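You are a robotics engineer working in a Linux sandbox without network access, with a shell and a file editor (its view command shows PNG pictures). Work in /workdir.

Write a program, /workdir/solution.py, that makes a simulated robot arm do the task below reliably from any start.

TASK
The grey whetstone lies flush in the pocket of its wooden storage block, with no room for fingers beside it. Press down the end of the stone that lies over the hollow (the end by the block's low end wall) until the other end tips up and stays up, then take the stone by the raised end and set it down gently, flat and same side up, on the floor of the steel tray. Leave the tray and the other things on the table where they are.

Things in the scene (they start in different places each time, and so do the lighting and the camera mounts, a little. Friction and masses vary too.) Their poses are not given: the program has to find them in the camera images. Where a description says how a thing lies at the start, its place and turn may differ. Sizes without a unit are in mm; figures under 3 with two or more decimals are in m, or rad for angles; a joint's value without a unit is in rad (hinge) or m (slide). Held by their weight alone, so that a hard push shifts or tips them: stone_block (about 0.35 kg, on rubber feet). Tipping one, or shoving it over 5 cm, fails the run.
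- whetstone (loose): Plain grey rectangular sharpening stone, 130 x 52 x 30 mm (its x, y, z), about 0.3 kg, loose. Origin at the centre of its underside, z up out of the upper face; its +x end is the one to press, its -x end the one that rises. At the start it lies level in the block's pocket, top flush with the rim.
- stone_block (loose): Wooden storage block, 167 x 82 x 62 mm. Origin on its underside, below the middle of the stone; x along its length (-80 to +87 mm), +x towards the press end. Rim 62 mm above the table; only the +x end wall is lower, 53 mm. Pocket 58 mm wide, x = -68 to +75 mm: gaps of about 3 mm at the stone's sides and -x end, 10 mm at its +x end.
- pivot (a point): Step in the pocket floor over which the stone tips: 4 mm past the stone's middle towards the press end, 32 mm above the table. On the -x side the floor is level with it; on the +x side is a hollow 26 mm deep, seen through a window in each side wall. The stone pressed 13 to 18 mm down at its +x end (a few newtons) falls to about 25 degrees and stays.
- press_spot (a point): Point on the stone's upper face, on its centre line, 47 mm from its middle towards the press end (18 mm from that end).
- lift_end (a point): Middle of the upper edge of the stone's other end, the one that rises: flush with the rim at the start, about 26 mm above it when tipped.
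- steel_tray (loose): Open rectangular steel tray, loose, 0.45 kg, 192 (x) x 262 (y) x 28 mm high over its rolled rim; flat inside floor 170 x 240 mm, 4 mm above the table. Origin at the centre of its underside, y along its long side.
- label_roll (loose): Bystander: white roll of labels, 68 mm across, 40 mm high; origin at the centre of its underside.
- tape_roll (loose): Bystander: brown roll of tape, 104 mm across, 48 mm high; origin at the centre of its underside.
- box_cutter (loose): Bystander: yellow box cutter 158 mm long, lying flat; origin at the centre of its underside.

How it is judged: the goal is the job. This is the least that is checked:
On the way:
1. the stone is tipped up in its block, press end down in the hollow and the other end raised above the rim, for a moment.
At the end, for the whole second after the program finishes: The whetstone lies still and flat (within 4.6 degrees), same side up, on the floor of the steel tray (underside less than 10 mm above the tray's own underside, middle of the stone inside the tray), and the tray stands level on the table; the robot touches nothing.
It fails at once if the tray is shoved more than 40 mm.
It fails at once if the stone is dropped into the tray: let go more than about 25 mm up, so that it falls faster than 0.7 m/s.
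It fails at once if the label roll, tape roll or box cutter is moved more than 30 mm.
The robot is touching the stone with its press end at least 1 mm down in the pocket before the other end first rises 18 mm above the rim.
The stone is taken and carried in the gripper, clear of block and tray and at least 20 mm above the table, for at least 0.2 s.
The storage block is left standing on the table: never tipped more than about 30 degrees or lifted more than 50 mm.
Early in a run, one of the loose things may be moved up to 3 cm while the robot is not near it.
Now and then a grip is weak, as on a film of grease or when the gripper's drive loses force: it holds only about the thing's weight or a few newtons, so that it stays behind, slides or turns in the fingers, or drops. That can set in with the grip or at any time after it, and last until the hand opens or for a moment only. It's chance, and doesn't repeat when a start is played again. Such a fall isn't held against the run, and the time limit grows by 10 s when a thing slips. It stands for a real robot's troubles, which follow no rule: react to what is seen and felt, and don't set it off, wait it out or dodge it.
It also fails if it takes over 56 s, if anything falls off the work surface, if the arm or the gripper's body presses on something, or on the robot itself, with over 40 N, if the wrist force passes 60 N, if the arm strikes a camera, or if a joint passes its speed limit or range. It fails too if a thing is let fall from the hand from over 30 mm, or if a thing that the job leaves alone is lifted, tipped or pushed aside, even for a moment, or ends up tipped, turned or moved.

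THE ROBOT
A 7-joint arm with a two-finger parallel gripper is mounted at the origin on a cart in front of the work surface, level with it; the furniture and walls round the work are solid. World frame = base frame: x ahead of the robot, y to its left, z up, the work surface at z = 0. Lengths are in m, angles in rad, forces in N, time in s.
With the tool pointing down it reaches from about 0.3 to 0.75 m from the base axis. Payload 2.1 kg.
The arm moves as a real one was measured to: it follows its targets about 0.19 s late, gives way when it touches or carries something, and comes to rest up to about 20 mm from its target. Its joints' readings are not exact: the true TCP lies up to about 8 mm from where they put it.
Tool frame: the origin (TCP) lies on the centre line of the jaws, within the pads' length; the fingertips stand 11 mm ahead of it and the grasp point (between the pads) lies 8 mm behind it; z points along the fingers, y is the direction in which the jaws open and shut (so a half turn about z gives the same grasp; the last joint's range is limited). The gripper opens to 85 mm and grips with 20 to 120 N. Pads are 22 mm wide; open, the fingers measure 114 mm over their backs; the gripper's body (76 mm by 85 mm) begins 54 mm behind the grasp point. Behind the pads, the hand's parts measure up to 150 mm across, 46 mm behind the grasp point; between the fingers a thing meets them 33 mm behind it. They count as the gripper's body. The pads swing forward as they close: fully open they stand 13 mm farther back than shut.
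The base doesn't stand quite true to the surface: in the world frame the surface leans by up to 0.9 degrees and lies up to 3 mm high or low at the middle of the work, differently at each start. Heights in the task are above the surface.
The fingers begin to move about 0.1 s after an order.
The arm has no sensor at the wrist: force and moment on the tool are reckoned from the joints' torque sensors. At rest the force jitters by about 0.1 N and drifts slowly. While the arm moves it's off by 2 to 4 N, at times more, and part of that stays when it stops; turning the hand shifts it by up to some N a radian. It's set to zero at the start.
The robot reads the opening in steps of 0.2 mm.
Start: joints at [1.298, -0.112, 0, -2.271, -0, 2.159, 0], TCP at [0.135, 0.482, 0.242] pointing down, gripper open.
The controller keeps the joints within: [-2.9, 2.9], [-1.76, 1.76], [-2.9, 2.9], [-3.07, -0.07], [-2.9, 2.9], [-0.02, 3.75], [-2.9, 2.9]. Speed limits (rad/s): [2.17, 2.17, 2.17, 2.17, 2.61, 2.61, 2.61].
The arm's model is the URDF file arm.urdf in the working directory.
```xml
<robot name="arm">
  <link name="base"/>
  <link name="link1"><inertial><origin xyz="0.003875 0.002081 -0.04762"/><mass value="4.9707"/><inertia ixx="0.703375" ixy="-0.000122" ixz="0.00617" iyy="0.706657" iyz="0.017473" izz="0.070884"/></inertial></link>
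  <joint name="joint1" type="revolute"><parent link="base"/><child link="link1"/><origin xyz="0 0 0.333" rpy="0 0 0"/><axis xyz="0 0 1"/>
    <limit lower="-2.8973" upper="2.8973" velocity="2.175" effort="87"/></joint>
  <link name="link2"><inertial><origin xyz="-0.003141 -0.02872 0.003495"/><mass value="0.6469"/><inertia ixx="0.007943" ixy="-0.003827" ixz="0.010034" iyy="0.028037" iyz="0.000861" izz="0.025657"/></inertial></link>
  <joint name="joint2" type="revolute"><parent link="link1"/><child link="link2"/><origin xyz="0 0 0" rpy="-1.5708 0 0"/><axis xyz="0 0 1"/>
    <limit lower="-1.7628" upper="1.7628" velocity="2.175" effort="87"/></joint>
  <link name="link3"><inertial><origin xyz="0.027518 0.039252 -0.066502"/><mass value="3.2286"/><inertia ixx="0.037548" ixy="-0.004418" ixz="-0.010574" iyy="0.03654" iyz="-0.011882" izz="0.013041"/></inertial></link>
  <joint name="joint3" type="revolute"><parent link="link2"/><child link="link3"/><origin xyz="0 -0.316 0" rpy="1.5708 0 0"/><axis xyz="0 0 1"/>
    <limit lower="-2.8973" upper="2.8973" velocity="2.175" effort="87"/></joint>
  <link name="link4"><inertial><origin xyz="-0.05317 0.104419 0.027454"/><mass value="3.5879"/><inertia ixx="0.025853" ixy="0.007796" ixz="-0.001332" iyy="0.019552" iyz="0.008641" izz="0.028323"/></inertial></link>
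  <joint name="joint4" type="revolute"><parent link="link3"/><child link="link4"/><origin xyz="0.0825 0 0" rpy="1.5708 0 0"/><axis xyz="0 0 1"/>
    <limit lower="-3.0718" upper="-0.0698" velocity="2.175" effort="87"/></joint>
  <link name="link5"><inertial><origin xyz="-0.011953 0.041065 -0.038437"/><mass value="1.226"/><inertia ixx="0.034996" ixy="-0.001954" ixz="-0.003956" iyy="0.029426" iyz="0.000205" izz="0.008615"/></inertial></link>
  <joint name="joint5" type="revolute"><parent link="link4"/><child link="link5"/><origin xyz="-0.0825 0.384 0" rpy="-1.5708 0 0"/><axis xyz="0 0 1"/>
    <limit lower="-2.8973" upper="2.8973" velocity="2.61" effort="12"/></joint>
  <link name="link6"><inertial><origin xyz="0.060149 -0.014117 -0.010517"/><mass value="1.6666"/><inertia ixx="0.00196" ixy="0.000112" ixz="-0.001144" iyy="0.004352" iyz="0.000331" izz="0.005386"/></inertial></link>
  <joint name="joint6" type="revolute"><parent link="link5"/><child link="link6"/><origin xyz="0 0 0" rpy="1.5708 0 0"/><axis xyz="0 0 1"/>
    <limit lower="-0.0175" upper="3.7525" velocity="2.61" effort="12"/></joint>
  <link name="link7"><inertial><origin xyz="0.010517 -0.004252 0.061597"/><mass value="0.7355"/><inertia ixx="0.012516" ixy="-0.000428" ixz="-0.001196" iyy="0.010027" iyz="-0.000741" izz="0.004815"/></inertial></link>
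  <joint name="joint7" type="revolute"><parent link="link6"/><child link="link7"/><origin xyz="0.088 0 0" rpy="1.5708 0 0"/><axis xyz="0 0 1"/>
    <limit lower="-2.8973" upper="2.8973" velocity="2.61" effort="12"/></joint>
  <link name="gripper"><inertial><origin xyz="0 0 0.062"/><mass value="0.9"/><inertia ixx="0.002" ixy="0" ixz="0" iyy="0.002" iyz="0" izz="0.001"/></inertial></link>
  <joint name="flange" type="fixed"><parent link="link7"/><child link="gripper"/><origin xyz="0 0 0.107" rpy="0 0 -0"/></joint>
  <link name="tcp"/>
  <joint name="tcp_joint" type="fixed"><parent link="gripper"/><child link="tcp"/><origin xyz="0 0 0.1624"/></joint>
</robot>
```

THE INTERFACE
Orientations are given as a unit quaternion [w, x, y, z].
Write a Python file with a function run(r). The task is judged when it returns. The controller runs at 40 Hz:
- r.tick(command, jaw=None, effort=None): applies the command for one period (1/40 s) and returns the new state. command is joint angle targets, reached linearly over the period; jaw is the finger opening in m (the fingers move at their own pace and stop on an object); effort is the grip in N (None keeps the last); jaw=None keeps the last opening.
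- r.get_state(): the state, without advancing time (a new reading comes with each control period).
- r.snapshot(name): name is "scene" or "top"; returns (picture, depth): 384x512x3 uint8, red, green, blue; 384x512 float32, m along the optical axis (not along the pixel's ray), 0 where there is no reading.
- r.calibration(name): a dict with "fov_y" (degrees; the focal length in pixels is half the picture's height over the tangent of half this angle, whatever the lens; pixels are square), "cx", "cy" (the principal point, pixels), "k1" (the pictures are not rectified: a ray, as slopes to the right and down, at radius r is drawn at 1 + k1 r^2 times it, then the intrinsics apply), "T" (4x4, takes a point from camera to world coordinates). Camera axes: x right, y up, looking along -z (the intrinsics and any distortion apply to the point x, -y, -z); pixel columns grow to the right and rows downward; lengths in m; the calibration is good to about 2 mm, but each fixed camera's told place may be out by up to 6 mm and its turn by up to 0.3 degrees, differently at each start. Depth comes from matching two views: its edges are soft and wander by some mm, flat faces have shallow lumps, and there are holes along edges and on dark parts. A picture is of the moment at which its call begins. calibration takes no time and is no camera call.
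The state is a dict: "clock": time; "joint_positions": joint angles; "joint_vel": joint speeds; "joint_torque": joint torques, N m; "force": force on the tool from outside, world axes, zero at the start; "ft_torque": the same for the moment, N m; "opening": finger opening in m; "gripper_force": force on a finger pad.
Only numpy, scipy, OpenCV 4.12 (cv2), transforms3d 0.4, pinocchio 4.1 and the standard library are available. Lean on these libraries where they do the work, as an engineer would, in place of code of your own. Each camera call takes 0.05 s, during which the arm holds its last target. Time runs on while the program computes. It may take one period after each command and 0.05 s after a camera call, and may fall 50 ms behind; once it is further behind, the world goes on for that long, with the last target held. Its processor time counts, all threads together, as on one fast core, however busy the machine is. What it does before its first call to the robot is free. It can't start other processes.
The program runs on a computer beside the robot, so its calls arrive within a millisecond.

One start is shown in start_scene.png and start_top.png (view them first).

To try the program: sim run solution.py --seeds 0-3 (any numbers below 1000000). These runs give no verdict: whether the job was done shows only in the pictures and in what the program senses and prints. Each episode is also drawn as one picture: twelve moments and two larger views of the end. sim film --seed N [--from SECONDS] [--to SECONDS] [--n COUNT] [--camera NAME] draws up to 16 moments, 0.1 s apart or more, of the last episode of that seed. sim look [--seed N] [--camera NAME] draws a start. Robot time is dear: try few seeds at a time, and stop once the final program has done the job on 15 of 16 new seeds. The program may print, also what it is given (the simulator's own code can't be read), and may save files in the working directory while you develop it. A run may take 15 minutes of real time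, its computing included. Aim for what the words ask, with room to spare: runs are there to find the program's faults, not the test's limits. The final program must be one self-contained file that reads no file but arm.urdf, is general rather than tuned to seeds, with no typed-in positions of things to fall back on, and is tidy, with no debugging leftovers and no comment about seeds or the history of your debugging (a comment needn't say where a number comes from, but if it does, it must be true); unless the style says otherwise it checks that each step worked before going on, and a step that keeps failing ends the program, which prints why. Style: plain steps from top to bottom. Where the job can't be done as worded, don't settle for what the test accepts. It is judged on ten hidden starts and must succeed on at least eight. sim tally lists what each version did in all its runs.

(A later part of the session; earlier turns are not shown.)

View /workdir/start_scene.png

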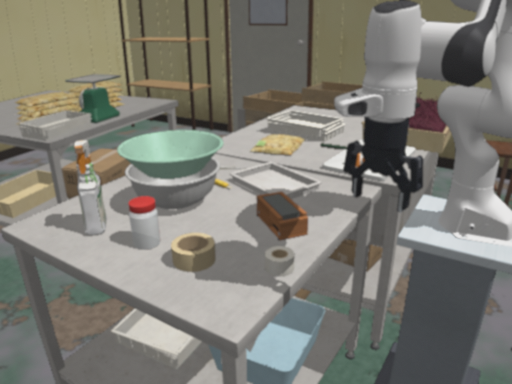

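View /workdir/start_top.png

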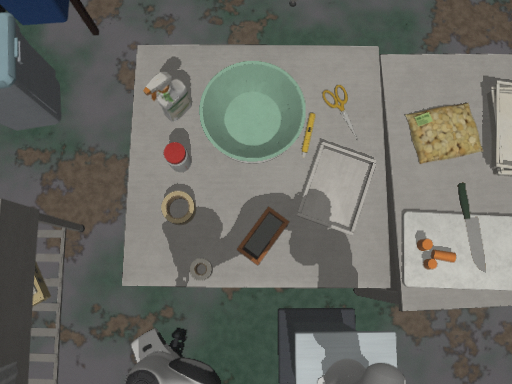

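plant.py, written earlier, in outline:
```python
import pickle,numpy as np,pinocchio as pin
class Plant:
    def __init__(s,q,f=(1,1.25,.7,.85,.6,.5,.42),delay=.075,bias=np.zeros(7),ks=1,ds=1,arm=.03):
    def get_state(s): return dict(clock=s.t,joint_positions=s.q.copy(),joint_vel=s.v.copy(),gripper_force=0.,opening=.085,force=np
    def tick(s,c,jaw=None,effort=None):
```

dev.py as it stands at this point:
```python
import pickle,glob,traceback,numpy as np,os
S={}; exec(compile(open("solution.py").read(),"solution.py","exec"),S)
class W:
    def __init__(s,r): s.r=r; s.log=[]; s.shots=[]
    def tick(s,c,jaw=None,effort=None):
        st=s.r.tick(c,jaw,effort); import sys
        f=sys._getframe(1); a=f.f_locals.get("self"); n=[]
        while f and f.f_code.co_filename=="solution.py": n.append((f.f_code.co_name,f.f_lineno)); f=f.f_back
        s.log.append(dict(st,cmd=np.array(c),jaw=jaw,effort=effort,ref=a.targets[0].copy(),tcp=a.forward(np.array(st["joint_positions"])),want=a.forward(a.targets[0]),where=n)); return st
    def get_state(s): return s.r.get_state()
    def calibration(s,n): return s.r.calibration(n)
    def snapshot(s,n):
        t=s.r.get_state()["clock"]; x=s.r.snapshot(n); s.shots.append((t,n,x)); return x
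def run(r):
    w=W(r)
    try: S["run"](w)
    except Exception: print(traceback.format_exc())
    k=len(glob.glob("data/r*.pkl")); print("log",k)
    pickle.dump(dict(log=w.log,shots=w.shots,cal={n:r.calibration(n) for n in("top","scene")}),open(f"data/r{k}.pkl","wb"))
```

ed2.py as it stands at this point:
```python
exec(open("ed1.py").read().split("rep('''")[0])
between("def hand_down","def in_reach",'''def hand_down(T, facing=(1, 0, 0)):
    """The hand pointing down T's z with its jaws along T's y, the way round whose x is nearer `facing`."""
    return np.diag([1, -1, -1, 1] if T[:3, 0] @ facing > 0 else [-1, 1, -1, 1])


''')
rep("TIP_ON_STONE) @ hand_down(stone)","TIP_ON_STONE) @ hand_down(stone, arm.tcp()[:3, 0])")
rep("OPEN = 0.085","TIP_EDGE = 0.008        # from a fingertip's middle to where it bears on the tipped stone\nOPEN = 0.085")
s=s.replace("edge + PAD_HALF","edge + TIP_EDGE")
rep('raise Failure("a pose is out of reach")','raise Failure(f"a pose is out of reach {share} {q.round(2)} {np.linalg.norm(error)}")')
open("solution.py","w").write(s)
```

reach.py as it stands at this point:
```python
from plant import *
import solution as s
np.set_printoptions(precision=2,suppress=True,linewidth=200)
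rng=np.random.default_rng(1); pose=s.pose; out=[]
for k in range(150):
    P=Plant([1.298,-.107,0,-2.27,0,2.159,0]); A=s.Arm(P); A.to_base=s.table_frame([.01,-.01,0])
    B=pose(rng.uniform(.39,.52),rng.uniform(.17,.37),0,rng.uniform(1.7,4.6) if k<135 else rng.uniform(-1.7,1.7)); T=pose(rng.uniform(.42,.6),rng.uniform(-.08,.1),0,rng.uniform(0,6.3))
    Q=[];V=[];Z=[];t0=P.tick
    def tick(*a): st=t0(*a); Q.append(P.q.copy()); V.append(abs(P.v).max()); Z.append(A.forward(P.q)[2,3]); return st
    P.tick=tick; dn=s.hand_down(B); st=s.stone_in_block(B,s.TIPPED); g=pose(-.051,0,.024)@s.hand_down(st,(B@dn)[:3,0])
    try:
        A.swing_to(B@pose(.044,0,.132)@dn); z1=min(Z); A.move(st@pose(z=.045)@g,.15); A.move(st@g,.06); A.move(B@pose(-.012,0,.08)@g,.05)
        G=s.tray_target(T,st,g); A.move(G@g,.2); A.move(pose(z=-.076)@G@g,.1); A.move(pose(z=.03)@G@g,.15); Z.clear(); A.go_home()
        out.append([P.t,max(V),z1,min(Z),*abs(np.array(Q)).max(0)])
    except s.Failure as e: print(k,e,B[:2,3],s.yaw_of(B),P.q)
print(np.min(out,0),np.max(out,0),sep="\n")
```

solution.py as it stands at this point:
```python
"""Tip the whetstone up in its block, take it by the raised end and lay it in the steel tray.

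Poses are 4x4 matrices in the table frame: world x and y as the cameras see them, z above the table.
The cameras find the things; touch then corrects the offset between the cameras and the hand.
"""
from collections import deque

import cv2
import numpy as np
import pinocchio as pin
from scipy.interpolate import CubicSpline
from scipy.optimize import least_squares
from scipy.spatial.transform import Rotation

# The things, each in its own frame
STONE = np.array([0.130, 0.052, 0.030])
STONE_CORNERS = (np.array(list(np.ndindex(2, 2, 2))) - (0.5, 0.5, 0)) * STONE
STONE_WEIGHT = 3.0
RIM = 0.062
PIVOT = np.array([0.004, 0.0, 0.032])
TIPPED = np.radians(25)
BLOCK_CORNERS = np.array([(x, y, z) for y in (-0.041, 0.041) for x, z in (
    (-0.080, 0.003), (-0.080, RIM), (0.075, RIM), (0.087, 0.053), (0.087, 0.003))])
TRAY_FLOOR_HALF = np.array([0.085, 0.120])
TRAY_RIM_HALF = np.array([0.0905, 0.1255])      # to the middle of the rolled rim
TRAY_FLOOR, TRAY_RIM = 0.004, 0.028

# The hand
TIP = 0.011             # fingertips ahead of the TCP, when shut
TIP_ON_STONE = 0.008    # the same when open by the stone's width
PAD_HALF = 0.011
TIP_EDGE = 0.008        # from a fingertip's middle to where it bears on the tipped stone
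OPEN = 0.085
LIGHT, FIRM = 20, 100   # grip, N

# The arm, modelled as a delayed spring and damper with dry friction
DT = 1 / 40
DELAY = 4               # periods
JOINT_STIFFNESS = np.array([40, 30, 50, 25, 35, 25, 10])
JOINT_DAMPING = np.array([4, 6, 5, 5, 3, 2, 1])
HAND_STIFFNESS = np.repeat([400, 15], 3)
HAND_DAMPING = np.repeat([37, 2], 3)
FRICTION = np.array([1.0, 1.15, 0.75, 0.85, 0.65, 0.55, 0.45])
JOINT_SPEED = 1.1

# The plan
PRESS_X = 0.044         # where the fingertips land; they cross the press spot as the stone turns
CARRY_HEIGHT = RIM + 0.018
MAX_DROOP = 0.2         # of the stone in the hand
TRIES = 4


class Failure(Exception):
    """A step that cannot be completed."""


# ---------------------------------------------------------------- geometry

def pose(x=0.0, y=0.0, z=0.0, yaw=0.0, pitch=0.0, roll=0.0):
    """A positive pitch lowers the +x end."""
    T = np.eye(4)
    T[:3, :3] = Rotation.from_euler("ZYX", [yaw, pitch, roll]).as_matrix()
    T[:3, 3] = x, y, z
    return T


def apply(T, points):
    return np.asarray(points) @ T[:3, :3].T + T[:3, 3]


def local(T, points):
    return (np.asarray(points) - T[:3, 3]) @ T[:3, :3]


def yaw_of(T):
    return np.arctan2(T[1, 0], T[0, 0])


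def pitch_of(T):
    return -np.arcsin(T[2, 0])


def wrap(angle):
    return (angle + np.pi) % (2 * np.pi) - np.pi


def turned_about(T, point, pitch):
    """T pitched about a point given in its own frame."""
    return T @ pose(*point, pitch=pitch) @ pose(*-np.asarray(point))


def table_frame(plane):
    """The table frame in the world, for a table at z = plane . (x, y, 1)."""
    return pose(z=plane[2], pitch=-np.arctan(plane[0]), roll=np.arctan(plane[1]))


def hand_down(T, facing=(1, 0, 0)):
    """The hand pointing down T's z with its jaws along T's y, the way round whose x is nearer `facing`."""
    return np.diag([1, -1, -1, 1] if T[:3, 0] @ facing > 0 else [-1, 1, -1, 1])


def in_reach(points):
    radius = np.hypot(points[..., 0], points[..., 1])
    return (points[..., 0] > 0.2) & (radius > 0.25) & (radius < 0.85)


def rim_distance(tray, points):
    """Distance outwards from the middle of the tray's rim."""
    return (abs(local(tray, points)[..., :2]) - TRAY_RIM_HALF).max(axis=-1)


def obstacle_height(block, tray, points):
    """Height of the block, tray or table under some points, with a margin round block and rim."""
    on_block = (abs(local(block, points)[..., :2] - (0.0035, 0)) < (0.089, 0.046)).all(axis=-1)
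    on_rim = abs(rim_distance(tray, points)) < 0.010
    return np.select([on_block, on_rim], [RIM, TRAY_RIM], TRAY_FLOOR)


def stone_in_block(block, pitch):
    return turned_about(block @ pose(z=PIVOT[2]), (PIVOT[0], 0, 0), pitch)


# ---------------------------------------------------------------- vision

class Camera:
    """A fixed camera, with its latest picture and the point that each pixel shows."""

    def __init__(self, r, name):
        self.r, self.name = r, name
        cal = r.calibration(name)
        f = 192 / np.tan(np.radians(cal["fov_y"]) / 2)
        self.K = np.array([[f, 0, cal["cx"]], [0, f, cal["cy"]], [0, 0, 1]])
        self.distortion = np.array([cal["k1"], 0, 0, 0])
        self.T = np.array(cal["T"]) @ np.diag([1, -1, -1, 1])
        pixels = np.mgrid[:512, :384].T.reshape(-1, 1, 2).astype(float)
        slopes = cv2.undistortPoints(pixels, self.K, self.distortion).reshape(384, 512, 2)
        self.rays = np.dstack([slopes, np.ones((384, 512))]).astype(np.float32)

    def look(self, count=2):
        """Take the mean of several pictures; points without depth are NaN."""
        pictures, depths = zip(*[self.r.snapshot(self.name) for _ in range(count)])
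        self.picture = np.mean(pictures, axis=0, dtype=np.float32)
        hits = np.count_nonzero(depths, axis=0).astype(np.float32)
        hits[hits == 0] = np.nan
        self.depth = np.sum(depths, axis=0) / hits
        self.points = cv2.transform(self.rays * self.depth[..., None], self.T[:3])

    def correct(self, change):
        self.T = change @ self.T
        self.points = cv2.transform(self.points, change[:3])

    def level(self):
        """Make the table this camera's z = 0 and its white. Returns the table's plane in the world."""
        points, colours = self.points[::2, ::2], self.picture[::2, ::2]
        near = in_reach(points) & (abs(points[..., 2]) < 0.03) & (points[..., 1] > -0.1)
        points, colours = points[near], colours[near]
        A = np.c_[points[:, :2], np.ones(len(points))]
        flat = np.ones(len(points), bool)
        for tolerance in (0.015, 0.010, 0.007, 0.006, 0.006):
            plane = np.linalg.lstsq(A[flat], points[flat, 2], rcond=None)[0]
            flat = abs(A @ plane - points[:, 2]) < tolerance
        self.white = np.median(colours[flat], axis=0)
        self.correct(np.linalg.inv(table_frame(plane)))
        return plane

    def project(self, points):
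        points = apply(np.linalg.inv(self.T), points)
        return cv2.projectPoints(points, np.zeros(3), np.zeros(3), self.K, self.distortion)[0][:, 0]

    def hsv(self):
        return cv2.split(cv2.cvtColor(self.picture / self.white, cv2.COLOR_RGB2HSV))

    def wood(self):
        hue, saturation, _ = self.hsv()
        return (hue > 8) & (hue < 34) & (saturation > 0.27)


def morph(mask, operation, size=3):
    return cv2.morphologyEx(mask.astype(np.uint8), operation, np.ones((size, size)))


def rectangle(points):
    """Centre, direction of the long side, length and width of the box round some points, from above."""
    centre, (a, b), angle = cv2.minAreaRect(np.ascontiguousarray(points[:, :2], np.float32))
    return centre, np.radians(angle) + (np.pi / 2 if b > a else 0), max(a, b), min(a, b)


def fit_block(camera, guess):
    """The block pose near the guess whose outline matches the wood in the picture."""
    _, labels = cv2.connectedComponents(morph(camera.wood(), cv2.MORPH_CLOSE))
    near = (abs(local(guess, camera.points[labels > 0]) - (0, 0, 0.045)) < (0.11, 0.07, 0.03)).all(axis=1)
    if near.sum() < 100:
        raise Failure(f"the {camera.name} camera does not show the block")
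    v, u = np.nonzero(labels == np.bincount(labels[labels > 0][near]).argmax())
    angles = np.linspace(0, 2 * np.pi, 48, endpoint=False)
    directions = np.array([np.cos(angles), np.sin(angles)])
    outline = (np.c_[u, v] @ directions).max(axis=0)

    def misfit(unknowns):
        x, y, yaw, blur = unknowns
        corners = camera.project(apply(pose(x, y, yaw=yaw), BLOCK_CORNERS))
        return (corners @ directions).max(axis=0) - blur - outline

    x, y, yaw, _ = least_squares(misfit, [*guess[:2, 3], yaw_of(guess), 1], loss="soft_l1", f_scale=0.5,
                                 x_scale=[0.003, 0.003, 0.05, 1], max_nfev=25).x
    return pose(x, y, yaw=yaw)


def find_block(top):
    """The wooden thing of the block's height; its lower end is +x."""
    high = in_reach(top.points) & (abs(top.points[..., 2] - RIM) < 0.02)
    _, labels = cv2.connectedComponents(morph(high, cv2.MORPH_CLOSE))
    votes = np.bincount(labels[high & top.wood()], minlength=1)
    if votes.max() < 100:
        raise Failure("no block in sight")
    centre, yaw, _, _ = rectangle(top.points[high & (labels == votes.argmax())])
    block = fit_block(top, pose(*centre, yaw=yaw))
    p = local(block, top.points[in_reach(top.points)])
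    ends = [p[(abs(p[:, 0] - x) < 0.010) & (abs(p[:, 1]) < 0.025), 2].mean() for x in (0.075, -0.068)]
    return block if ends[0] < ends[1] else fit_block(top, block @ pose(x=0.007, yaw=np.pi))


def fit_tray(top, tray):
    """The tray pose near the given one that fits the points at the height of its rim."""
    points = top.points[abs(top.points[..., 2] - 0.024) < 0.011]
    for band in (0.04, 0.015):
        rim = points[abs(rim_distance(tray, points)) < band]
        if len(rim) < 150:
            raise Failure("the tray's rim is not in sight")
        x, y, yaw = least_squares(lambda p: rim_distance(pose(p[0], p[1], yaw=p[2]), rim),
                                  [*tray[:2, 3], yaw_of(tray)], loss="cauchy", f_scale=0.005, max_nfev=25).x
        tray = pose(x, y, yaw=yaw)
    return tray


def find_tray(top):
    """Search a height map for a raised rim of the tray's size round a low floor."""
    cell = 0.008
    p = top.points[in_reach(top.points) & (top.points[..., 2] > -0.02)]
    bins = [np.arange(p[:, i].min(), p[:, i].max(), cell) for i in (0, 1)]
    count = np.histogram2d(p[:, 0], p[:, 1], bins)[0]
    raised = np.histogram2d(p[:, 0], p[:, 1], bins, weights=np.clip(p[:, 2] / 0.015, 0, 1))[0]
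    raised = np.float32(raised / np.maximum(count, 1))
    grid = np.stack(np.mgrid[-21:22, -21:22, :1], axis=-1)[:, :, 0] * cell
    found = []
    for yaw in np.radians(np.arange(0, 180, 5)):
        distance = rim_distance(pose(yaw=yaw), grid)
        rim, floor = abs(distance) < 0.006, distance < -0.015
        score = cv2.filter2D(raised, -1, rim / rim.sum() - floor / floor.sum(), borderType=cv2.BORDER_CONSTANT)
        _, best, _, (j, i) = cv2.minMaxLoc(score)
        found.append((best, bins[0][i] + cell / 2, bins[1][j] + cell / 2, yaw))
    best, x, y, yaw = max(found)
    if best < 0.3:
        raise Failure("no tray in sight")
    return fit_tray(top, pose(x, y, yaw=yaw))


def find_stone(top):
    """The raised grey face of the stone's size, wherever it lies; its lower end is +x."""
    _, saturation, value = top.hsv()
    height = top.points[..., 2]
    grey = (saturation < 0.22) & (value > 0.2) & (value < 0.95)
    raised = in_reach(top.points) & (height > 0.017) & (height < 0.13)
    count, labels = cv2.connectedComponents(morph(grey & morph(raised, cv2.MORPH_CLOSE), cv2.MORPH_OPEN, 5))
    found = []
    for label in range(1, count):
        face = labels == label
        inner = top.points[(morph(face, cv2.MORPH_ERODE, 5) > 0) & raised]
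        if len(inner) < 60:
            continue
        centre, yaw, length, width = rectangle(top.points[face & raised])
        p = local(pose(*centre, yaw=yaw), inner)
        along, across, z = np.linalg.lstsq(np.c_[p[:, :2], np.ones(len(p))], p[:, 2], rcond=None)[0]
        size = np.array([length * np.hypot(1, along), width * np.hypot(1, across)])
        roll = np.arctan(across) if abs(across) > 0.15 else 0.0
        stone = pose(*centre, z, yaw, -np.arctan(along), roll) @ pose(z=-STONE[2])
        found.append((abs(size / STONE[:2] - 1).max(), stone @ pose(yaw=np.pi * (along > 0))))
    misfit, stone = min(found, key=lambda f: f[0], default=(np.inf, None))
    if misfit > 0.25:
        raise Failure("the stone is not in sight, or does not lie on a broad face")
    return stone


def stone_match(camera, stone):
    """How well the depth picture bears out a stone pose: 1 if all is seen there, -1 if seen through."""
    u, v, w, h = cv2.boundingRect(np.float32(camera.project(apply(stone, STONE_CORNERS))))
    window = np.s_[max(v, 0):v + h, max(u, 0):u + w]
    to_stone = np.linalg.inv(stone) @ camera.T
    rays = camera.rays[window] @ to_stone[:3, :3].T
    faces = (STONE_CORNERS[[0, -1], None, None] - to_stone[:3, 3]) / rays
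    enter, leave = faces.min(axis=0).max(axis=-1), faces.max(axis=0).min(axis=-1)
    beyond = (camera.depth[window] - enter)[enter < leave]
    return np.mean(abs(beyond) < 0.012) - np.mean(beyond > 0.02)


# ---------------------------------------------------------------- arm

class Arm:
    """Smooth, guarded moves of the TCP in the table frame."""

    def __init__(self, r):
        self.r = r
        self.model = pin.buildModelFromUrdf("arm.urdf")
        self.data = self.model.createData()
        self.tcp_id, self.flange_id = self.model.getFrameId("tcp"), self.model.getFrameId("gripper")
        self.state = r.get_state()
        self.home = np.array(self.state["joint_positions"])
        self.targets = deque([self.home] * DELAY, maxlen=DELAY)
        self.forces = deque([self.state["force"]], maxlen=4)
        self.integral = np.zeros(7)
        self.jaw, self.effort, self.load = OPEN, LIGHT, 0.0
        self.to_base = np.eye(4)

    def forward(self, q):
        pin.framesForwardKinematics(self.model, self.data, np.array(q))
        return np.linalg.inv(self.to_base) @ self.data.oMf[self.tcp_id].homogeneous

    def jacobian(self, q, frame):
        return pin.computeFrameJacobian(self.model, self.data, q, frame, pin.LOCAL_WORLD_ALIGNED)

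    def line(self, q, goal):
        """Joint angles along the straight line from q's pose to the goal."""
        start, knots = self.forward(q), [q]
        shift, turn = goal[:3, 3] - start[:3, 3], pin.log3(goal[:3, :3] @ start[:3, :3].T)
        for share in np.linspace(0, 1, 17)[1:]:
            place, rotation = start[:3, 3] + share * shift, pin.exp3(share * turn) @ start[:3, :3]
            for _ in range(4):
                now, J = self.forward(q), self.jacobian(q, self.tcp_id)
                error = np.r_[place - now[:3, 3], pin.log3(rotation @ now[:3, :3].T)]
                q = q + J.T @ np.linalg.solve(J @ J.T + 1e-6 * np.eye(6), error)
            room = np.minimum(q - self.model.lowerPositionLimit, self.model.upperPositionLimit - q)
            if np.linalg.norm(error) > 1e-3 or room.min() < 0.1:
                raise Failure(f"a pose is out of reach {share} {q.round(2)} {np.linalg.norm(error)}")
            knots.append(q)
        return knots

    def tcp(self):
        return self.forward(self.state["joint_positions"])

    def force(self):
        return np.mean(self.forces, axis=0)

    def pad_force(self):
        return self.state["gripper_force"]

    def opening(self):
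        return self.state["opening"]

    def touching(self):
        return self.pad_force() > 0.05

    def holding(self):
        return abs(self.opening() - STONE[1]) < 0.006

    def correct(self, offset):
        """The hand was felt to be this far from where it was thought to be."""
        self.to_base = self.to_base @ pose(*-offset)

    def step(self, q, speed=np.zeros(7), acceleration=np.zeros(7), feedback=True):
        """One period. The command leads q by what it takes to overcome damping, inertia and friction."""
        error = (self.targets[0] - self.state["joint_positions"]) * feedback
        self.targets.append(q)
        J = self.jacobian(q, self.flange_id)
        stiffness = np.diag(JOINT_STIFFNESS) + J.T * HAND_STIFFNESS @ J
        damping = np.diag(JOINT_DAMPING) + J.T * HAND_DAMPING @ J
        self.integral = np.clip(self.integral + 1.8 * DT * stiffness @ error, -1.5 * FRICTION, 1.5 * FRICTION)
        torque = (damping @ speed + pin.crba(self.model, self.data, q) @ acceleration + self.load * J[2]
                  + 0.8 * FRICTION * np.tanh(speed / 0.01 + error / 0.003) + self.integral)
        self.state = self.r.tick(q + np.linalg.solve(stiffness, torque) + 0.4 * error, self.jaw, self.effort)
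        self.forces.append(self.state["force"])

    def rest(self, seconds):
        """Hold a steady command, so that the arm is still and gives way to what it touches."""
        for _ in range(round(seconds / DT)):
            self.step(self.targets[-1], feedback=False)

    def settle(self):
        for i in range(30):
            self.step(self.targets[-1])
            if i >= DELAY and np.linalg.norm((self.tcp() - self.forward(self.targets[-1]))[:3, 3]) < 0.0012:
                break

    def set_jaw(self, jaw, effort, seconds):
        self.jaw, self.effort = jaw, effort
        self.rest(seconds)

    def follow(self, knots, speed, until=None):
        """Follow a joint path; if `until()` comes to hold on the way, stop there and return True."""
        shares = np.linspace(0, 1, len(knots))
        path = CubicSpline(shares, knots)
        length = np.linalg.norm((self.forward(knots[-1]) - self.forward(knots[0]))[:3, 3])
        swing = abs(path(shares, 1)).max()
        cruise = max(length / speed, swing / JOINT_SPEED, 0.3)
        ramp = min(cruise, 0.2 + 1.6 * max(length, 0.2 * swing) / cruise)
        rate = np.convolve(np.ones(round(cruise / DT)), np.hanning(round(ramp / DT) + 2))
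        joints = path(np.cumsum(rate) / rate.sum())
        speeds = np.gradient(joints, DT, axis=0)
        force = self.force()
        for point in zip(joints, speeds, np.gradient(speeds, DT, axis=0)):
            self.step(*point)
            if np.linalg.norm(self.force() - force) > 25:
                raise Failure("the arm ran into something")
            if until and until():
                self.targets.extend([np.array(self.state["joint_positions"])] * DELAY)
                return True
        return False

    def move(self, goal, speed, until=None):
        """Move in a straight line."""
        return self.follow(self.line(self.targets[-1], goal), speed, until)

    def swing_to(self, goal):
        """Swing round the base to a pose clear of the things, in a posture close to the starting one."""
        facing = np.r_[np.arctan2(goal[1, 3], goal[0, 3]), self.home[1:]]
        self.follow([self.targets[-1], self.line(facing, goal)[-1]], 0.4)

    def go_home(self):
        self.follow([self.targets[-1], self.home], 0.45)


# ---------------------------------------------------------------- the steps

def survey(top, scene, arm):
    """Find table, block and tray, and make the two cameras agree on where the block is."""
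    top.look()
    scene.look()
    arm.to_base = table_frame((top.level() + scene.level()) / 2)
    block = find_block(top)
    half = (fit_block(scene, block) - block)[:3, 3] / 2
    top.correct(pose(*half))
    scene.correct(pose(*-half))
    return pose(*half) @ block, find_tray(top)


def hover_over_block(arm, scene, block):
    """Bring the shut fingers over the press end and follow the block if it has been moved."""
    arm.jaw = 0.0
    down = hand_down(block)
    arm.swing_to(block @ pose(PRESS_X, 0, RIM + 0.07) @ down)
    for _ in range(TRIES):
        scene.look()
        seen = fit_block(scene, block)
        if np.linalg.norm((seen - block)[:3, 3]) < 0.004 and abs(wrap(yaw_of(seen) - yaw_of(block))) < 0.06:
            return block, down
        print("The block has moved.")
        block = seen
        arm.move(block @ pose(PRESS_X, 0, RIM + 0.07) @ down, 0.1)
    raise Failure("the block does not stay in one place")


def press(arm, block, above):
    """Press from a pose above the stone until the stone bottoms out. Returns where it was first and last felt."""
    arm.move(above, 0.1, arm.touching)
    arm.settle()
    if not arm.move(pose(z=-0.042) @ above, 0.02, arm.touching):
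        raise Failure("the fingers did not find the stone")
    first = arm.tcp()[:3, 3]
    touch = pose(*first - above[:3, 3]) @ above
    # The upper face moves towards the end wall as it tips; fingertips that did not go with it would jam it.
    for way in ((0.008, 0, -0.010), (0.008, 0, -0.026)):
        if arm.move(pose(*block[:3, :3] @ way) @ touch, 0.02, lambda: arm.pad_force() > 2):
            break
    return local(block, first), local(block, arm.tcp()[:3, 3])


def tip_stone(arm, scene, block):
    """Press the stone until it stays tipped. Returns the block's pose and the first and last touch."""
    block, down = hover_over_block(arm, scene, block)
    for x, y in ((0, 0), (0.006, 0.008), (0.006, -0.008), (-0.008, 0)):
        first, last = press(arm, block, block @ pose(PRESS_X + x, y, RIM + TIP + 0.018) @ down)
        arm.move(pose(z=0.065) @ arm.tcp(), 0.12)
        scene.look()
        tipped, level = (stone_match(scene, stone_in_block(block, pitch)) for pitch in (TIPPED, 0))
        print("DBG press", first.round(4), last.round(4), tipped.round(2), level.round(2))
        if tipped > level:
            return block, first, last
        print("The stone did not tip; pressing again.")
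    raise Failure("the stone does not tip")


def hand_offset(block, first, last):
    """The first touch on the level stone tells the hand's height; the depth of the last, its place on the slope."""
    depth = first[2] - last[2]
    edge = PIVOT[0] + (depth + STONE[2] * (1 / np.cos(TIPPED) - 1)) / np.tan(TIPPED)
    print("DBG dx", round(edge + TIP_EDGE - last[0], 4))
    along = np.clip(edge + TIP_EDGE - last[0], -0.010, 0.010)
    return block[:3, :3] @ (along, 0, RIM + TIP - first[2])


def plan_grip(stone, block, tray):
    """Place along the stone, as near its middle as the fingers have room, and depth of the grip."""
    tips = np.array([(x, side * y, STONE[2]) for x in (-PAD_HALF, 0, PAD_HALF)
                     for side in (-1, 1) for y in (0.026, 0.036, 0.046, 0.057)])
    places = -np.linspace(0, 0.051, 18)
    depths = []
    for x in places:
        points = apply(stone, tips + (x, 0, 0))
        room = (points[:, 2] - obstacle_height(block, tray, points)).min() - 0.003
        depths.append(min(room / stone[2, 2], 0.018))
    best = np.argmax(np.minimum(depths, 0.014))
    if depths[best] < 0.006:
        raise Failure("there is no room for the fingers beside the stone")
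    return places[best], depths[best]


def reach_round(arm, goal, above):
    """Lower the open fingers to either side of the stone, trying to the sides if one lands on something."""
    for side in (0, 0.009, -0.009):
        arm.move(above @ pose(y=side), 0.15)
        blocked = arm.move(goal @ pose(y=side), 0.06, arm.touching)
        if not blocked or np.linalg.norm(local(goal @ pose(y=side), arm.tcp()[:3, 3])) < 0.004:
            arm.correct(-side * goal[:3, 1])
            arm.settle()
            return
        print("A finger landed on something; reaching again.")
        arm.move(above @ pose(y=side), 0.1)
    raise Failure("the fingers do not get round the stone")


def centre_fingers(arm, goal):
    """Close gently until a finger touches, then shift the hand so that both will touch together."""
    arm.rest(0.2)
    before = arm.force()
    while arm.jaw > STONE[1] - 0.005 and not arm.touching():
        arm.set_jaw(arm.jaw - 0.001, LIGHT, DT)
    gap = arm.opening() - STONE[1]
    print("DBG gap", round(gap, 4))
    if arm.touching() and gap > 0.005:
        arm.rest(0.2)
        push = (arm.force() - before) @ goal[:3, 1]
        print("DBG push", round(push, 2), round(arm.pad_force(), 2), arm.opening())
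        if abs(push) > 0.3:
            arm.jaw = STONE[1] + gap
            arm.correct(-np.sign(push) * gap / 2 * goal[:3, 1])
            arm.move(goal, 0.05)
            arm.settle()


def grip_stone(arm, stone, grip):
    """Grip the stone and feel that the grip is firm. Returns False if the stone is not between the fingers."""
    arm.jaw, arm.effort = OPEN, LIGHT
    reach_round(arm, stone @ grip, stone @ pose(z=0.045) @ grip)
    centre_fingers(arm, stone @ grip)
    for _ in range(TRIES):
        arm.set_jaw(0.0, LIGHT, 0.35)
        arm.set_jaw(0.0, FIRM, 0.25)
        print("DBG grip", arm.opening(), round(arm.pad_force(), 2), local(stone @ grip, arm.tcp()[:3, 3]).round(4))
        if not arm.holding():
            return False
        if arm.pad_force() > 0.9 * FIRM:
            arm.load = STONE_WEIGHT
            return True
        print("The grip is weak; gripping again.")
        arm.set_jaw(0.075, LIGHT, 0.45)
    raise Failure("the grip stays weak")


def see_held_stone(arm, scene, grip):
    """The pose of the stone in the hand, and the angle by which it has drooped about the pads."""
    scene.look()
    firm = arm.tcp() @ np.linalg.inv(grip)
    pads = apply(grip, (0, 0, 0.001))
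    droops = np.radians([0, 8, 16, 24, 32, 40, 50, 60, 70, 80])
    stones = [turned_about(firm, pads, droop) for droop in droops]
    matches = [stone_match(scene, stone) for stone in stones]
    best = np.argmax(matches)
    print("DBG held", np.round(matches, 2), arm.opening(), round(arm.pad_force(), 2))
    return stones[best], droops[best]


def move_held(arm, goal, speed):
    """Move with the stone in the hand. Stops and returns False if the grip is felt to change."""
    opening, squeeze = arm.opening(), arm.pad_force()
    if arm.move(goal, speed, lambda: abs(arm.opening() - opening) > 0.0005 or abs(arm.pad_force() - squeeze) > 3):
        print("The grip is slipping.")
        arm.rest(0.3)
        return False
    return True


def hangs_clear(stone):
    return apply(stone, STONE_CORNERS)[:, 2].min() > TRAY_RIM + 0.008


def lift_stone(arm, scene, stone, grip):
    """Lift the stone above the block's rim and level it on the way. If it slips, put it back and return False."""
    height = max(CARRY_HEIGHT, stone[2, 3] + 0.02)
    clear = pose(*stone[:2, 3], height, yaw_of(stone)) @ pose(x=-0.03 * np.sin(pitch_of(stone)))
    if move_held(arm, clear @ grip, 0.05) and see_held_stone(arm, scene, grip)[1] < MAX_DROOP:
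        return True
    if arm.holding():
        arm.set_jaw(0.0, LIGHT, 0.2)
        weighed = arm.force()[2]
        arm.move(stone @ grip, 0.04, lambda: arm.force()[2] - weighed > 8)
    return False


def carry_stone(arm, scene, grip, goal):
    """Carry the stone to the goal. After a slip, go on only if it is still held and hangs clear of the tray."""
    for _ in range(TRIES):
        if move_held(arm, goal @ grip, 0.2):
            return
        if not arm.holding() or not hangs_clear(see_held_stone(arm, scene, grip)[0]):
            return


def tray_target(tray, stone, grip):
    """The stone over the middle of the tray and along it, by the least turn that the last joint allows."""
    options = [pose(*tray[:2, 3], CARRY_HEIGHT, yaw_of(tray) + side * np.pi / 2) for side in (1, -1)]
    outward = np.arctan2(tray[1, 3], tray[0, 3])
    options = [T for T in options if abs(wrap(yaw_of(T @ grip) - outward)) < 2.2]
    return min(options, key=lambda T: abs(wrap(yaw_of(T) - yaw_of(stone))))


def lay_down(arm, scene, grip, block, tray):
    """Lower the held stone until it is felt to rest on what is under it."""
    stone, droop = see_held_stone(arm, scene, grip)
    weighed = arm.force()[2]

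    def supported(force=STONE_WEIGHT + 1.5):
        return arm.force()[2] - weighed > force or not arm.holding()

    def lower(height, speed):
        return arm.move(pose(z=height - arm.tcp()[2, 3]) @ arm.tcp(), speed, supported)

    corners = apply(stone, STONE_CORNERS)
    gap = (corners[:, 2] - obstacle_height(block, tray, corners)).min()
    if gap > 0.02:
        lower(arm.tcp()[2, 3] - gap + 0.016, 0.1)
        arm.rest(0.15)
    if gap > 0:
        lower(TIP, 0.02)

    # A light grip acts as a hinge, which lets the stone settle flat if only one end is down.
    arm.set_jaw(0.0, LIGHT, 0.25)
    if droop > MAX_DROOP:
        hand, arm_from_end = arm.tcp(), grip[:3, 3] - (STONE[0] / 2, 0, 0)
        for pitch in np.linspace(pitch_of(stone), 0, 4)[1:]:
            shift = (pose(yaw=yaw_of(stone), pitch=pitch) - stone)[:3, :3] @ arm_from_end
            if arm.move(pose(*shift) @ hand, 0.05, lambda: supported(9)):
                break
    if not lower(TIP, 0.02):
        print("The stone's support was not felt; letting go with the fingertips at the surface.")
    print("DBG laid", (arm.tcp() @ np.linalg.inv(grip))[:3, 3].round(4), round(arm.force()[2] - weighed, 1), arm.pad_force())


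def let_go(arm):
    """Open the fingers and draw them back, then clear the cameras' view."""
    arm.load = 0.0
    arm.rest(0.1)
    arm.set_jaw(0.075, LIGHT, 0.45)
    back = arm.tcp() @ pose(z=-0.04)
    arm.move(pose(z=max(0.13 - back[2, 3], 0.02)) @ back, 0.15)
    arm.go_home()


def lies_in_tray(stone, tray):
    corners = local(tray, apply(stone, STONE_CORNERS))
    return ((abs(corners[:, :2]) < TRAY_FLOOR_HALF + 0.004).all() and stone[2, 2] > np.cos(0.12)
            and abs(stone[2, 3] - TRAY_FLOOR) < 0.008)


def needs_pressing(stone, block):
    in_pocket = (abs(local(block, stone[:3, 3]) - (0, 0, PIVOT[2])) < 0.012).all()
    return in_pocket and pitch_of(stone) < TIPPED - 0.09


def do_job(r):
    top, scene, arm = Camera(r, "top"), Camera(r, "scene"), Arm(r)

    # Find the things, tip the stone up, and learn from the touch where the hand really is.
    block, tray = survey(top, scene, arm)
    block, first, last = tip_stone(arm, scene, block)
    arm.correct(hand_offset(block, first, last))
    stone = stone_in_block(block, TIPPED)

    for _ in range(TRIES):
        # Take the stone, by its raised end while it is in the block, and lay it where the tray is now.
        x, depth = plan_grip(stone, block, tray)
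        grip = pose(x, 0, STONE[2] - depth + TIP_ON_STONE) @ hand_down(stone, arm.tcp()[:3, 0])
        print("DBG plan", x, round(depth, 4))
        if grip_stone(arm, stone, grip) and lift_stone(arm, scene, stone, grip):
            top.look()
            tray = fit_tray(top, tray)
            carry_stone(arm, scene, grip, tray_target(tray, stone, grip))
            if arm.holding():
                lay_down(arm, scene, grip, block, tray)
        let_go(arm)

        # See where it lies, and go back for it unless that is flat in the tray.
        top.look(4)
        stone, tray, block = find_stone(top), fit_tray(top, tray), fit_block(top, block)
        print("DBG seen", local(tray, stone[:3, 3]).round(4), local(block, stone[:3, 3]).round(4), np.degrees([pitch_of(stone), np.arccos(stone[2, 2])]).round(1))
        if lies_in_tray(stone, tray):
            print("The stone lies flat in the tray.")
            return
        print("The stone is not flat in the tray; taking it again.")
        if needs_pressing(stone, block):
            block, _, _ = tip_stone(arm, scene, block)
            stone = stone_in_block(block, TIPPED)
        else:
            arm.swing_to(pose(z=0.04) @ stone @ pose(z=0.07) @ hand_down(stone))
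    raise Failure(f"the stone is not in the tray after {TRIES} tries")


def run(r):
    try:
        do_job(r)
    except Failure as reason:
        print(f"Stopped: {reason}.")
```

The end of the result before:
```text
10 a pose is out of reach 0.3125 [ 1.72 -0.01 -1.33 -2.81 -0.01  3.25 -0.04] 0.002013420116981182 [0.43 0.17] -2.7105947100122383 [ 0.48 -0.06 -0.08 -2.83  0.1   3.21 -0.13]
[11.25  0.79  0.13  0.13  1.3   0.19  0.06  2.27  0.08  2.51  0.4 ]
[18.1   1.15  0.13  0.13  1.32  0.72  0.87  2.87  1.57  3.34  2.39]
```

```bash
cd /workdir; cat > ed3.py <<'E'
exec(open("ed1.py").read().split("rep('''")[0])
between("            for _ in range(4):\n                now, J","            room =",'''            for _ in range(4):
                now, J = self.forward(q), weights[:, None] * self.jacobian(q, self.tcp_id)
                error = weights * np.r_[place - now[:3, 3], pin.log3(rotation @ now[:3, :3].T)]
                q = q + J.T @ np.linalg.solve(J @ J.T + 0.015 ** 2 * np.eye(6), error)
''')
rep("        start, knots = self.forward(q), [q]\n","        start, knots, weights = self.forward(q), [q], np.repeat([1, 0.3], 3)\n")
rep("np.linalg.norm(error) > 1e-3","np.linalg.norm(error) > 0.005")
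rep('''"""Joint angles along the straight line from q's pose to the goal."""''','''"""Joint angles along the straight line from q's pose to the goal, by damped least squares."""''')
rep('raise Failure(f"a pose is out of reach {share} {q.round(2)} {np.linalg.norm(error)}")','raise Failure("a pose is out of reach")')
open("solution.py","w").write(s)
E
python3 ed3.py; sed -i 's/A.move(st@g,.06);/A.move(st@g,.06); e=np.linalg.inv(st@g)@A.forward(A.targets[-1]); e=[np.linalg.norm(e[:3,3])*1e3,np.degrees(np.linalg.norm(pin.log3(e[:3,:3])))];/; s/out.append(\[P.t,/out.append([*e,P.t,/' reach.py; python3 reach.py;  sed 's/rng.uniform(.39,.52),rng.uniform(.17,.37),0,rng.uniform(1.7,4.6)/rng.uniform(.38,.46),rng.uniform(.16,.27),0,rng.uniform(3.1,4.1)/' reach.py > reach2.py; python3 reach2.py
```

```text
[ 0.    0.   11.25  0.81  0.13  0.13  1.3   0.19  0.06  2.27  0.08  2.51  0.17]
[ 0.    0.   18.03  1.21  0.13  0.13  1.32  0.72  0.87  2.87  1.57  3.34  2.39]
6 a pose is out of reach [0.38 0.22] -2.7238494242941824 [-1.74 -0.17  2.16 -2.78 -0.59  3.35  0.63]
10 a pose is out of reach [0.4  0.16] -2.537464411604639 [ 2.44 -0.18 -1.96 -2.8   0.57  3.34 -0.75]
[ 0.    0.   11.13  0.83  0.13  0.05  1.3   0.16  0.04  2.46  0.07  2.64  0.2 ]
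[ 0.12  0.04 21.07  1.34  0.13  0.13  2.68  0.95  2.61  2.92  1.69  3.37  2.46]
```

```bash
cd /workdir; python3 - <<'E'
from plant import *
import solution as s
pose=s.pose
for rad in (.44,.455,.47,.485,.50):
    row=[]
    for rel in np.radians([0,3,8,15,25,40,70]):
        A=s.Arm(Plant([1.298,-.107,0,-2.27,0,2.159,0])); B=pose(yaw=.5)@pose(rad,0,0,np.pi+rel); dn=s.hand_down(B); st=s.stone_in_block(B,s.TIPPED); g=pose(-.051,0,.024)@dn
        q=np.r_[.5,A.home[1:]]; Q=[]
        try:
            for T in (B@pose(.044,0,.132)@dn,B@pose(.052,0,.125)@dn,st@pose(z=.045)@g,st@g,B@pose(-.012,0,.08)@g): k=A.line(q,T); q=k[-1]; Q+=k
            row.append(round(abs(np.diff(Q[17:],axis=0)).max(1).sum(),1))
        except s.Failure: row.append("X")
    print(rad,*row)
E
sim run dev.py --seeds 7-12
```

```text
0.44 1.8 X 3.5 3.4 3.0 2.6 1.9
0.455 1.7 3.7 3.5 3.2 2.9 2.5 1.9
0.47 1.7 3.1 3.2 3.0 2.8 2.4 1.8
0.485 1.7 2.4 2.9 2.8 2.6 2.3 1.8
0.5 1.7 1.9 2.4 2.6 2.4 2.2 1.7
seed 7: ran (24.41 s, 0.31 s of it while the program computed)
  peaks (forces smoothed over 0.04 s; joint_speed as a share of its limit): {'wrist_N': 6.11, 'joint_speed': 0.42}
  printed:
    DBG press [ 0.0436 -0.0001  0.0813] [ 0.0512 -0.0003  0.065 ] 0.46 0.22
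    DBG dx 0.0025
    DBG plan -0.051 0.0141
    DBG gap 0.0063
    DBG push -1.04 0.33 0.053938
    DBG grip 0.049413000000000006 103.05 [ 0.0006 -0.0004  0.0001]
    DBG held [ 0.64  0.27 -0.02 -0.09 -0.09 -0.07  0.06  0.06  0.03  0.02] 0.049413000000000006 103.4
    DBG held [ 0.44  0.23 -0.04 -0.21 -0.32 -0.41 -0.44 -0.39 -0.3  -0.28] 0.049413000000000006 103.51
    DBG laid [ 0.4619 -0.0104  0.0042] 4.8 104.05527479946613
    DBG seen [0.0016 0.0008 0.0018] [-0.1863  0.2914  0.0018] [0.5 0.5]
    The stone lies flat in the tray.
    log 12
seed 8: ran (23.59 s, 0.22 s of it while the program computed)
  peaks (forces smoothed over 0.04 s; joint_speed as a share of its limit): {'wrist_N': 6.27, 'joint_speed': 0.47}
  printed:
    DBG press [ 0.0436 -0.0002  0.0746] [ 0.0516 -0.      0.058 ] 0.47 0.23
    DBG dx 0.0027
    DBG plan -0.051 0.0141
    DBG gap 0.0012
    DBG grip 0.049413000000000006 102.4 [ 0.     -0.0007 -0.0003]
    DBG held [0.59 0.37 0.13 0.08 0.07 0.1  0.09 0.09 0.1  0.1 ] 0.049413000000000006 103.35
    DBG held [ 0.3   0.24 -0.03 -0.22 -0.37 -0.44 -0.47 -0.36 -0.29 -0.31] 0.049413000000000006 103.47
    DBG laid [0.457  0.013  0.0042] 4.7 103.93097765890388
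    DBG seen [0.0009 0.0047 0.0016] [-0.0031  0.2842  0.0016] [1.3 1.3]
    The stone lies flat in the tray.
    log 11
seed 9: ran (23.37 s, 0.2 s of it while the program computed)
  peaks (forces smoothed over 0.04 s; joint_speed as a share of its limit): {'wrist_N': 6.55, 'joint_speed': 0.42}
  printed:
    DBG press [0.0437 0.0002 0.0764] [ 0.0513 -0.0006  0.0614] 0.51 0.17
    DBG dx -0.0003
    DBG plan -0.051 0.0141
    DBG gap 0.0072
    DBG push 1.51 0.77 0.055024
    DBG grip 0.049413000000000006 103.54 [ 0.0004 -0.0004 -0.0004]
    DBG held [0.66 0.43 0.17 0.07 0.07 0.07 0.06 0.07 0.06 0.08] 0.049413000000000006 103.79
    DBG held [ 0.5   0.35  0.1  -0.09 -0.25 -0.35 -0.4  -0.33 -0.31 -0.29] 0.049413000000000006 103.71
    DBG laid [0.4844 0.0537 0.0057] 4.8 104.319988489151
    DBG seen [0.0023 0.0003 0.0036] [0.1665 0.1788 0.0036] [1.9 1.9]
    The stone lies flat in the tray.
    log 10
seed 10: ran (23.85 s, 0.35 s of it while the program computed)
  peaks (forces smoothed over 0.04 s; joint_speed as a share of its limit): {'wrist_N': 5.91, 'joint_speed': 0.45}
  printed:
    DBG press [ 0.0434 -0.0001  0.0813] [ 0.0512 -0.0003  0.0639] 0.42 0.27
    DBG dx 0.0048
    DBG plan -0.051 0.0141
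    DBG gap 0.0052
    DBG push -0.16 0.39 0.053033000000000004
    DBG grip 0.049413000000000006 102.46 [ 0.0001 -0.0011 -0.0009]
    DBG held [ 0.51  0.17 -0.07 -0.12 -0.11 -0.07  0.09  0.13  0.11  0.05] 0.049232000000000005 103.19
    DBG held [ 0.09  0.21 -0.1  -0.27 -0.38 -0.43 -0.45 -0.44 -0.38 -0.37] 0.049232000000000005 103.3
    DBG laid [ 0.5406 -0.0121  0.0076] 4.9 103.79438292933628
    DBG seen [-0.0014  0.0016  0.0019] [-0.1728  0.1376  0.0019] [0.8 0.8]
    The stone lies flat in the tray.
    log 9
seed 11: ran (23.89 s, 0.22 s of it while the program computed)
  peaks (forces smoothed over 0.04 s; joint_speed as a share of its limit): {'wrist_N': 6.03, 'joint_speed': 0.43}
  printed:
    DBG press [ 0.0438 -0.0005  0.0764] [ 0.0515 -0.0008  0.0575] 0.42 0.07
    DBG dx 0.0079
    DBG plan -0.051 0.0141
    DBG gap 0.0142
    DBG push -1.6 0.43 0.062083000000000006
    DBG grip 0.049413000000000006 102.52 [ 0.0009 -0.0006  0.0001]
    DBG held [ 0.28 -0.04 -0.19 -0.17 -0.17 -0.12  0.05  0.12  0.06 -0.03] 0.049413000000000006 103.23
    DBG held [ 0.36  0.28  0.05 -0.11 -0.21 -0.32 -0.36 -0.35 -0.3  -0.29] 0.049413000000000006 103.35
    DBG laid [ 0.4414 -0.0456  0.0039] 4.7 104.0964703814825
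    DBG seen [0.0041 0.0047 0.0013] [-0.1942  0.2     0.0013] [0.7 0.7]
    The stone lies flat in the tray.
    log 13
seed 12: ran (23.32 s, 0.2 s of it while the program computed)
  peaks (forces smoothed over 0.04 s; joint_speed as a share of its limit): {'wrist_N': 5.7, 'joint_speed': 0.43}
  printed:
    DBG press [ 0.0443 -0.0006  0.0736] [ 0.052  -0.0007  0.0555] 0.46 0.09
    DBG dx 0.0057
    DBG plan -0.051 0.0141
    DBG gap 0.0063
    DBG push -0.51 0.36 0.053938
    DBG grip 0.049413000000000006 103.09 [ 0.0005 -0.0002  0.0002]
    DBG held [ 0.42  0.11 -0.13 -0.18 -0.17 -0.12  0.02  0.1   0.06  0.02] 0.049413000000000006 103.47
    DBG held [ 0.43  0.22 -0.04 -0.2  -0.3  -0.36 -0.39 -0.35 -0.27 -0.25] 0.049413000000000006 103.56
    DBG laid [0.451  0.0683 0.0045] 4.8 104.10680218599737
    DBG seen [0.0031 0.0034 0.0005] [-0.0909  0.1876  0.0005] [1.6 1.6]
    The stone lies flat in the tray.
    log 14
seed 7 drawn, picture: /workdir/pics/film_28_7.png
seed 8 drawn, picture: /workdir/pics/film_28_8.png
seed 9 drawn, picture: /workdir/pics/film_28_9.png
seed 10 drawn, picture: /workdir/pics/film_28_10.png
seed 11 drawn, picture: /workdir/pics/film_28_11.png
seed 12 drawn, picture: /workdir/pics/film_28_12.png
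6 run
```

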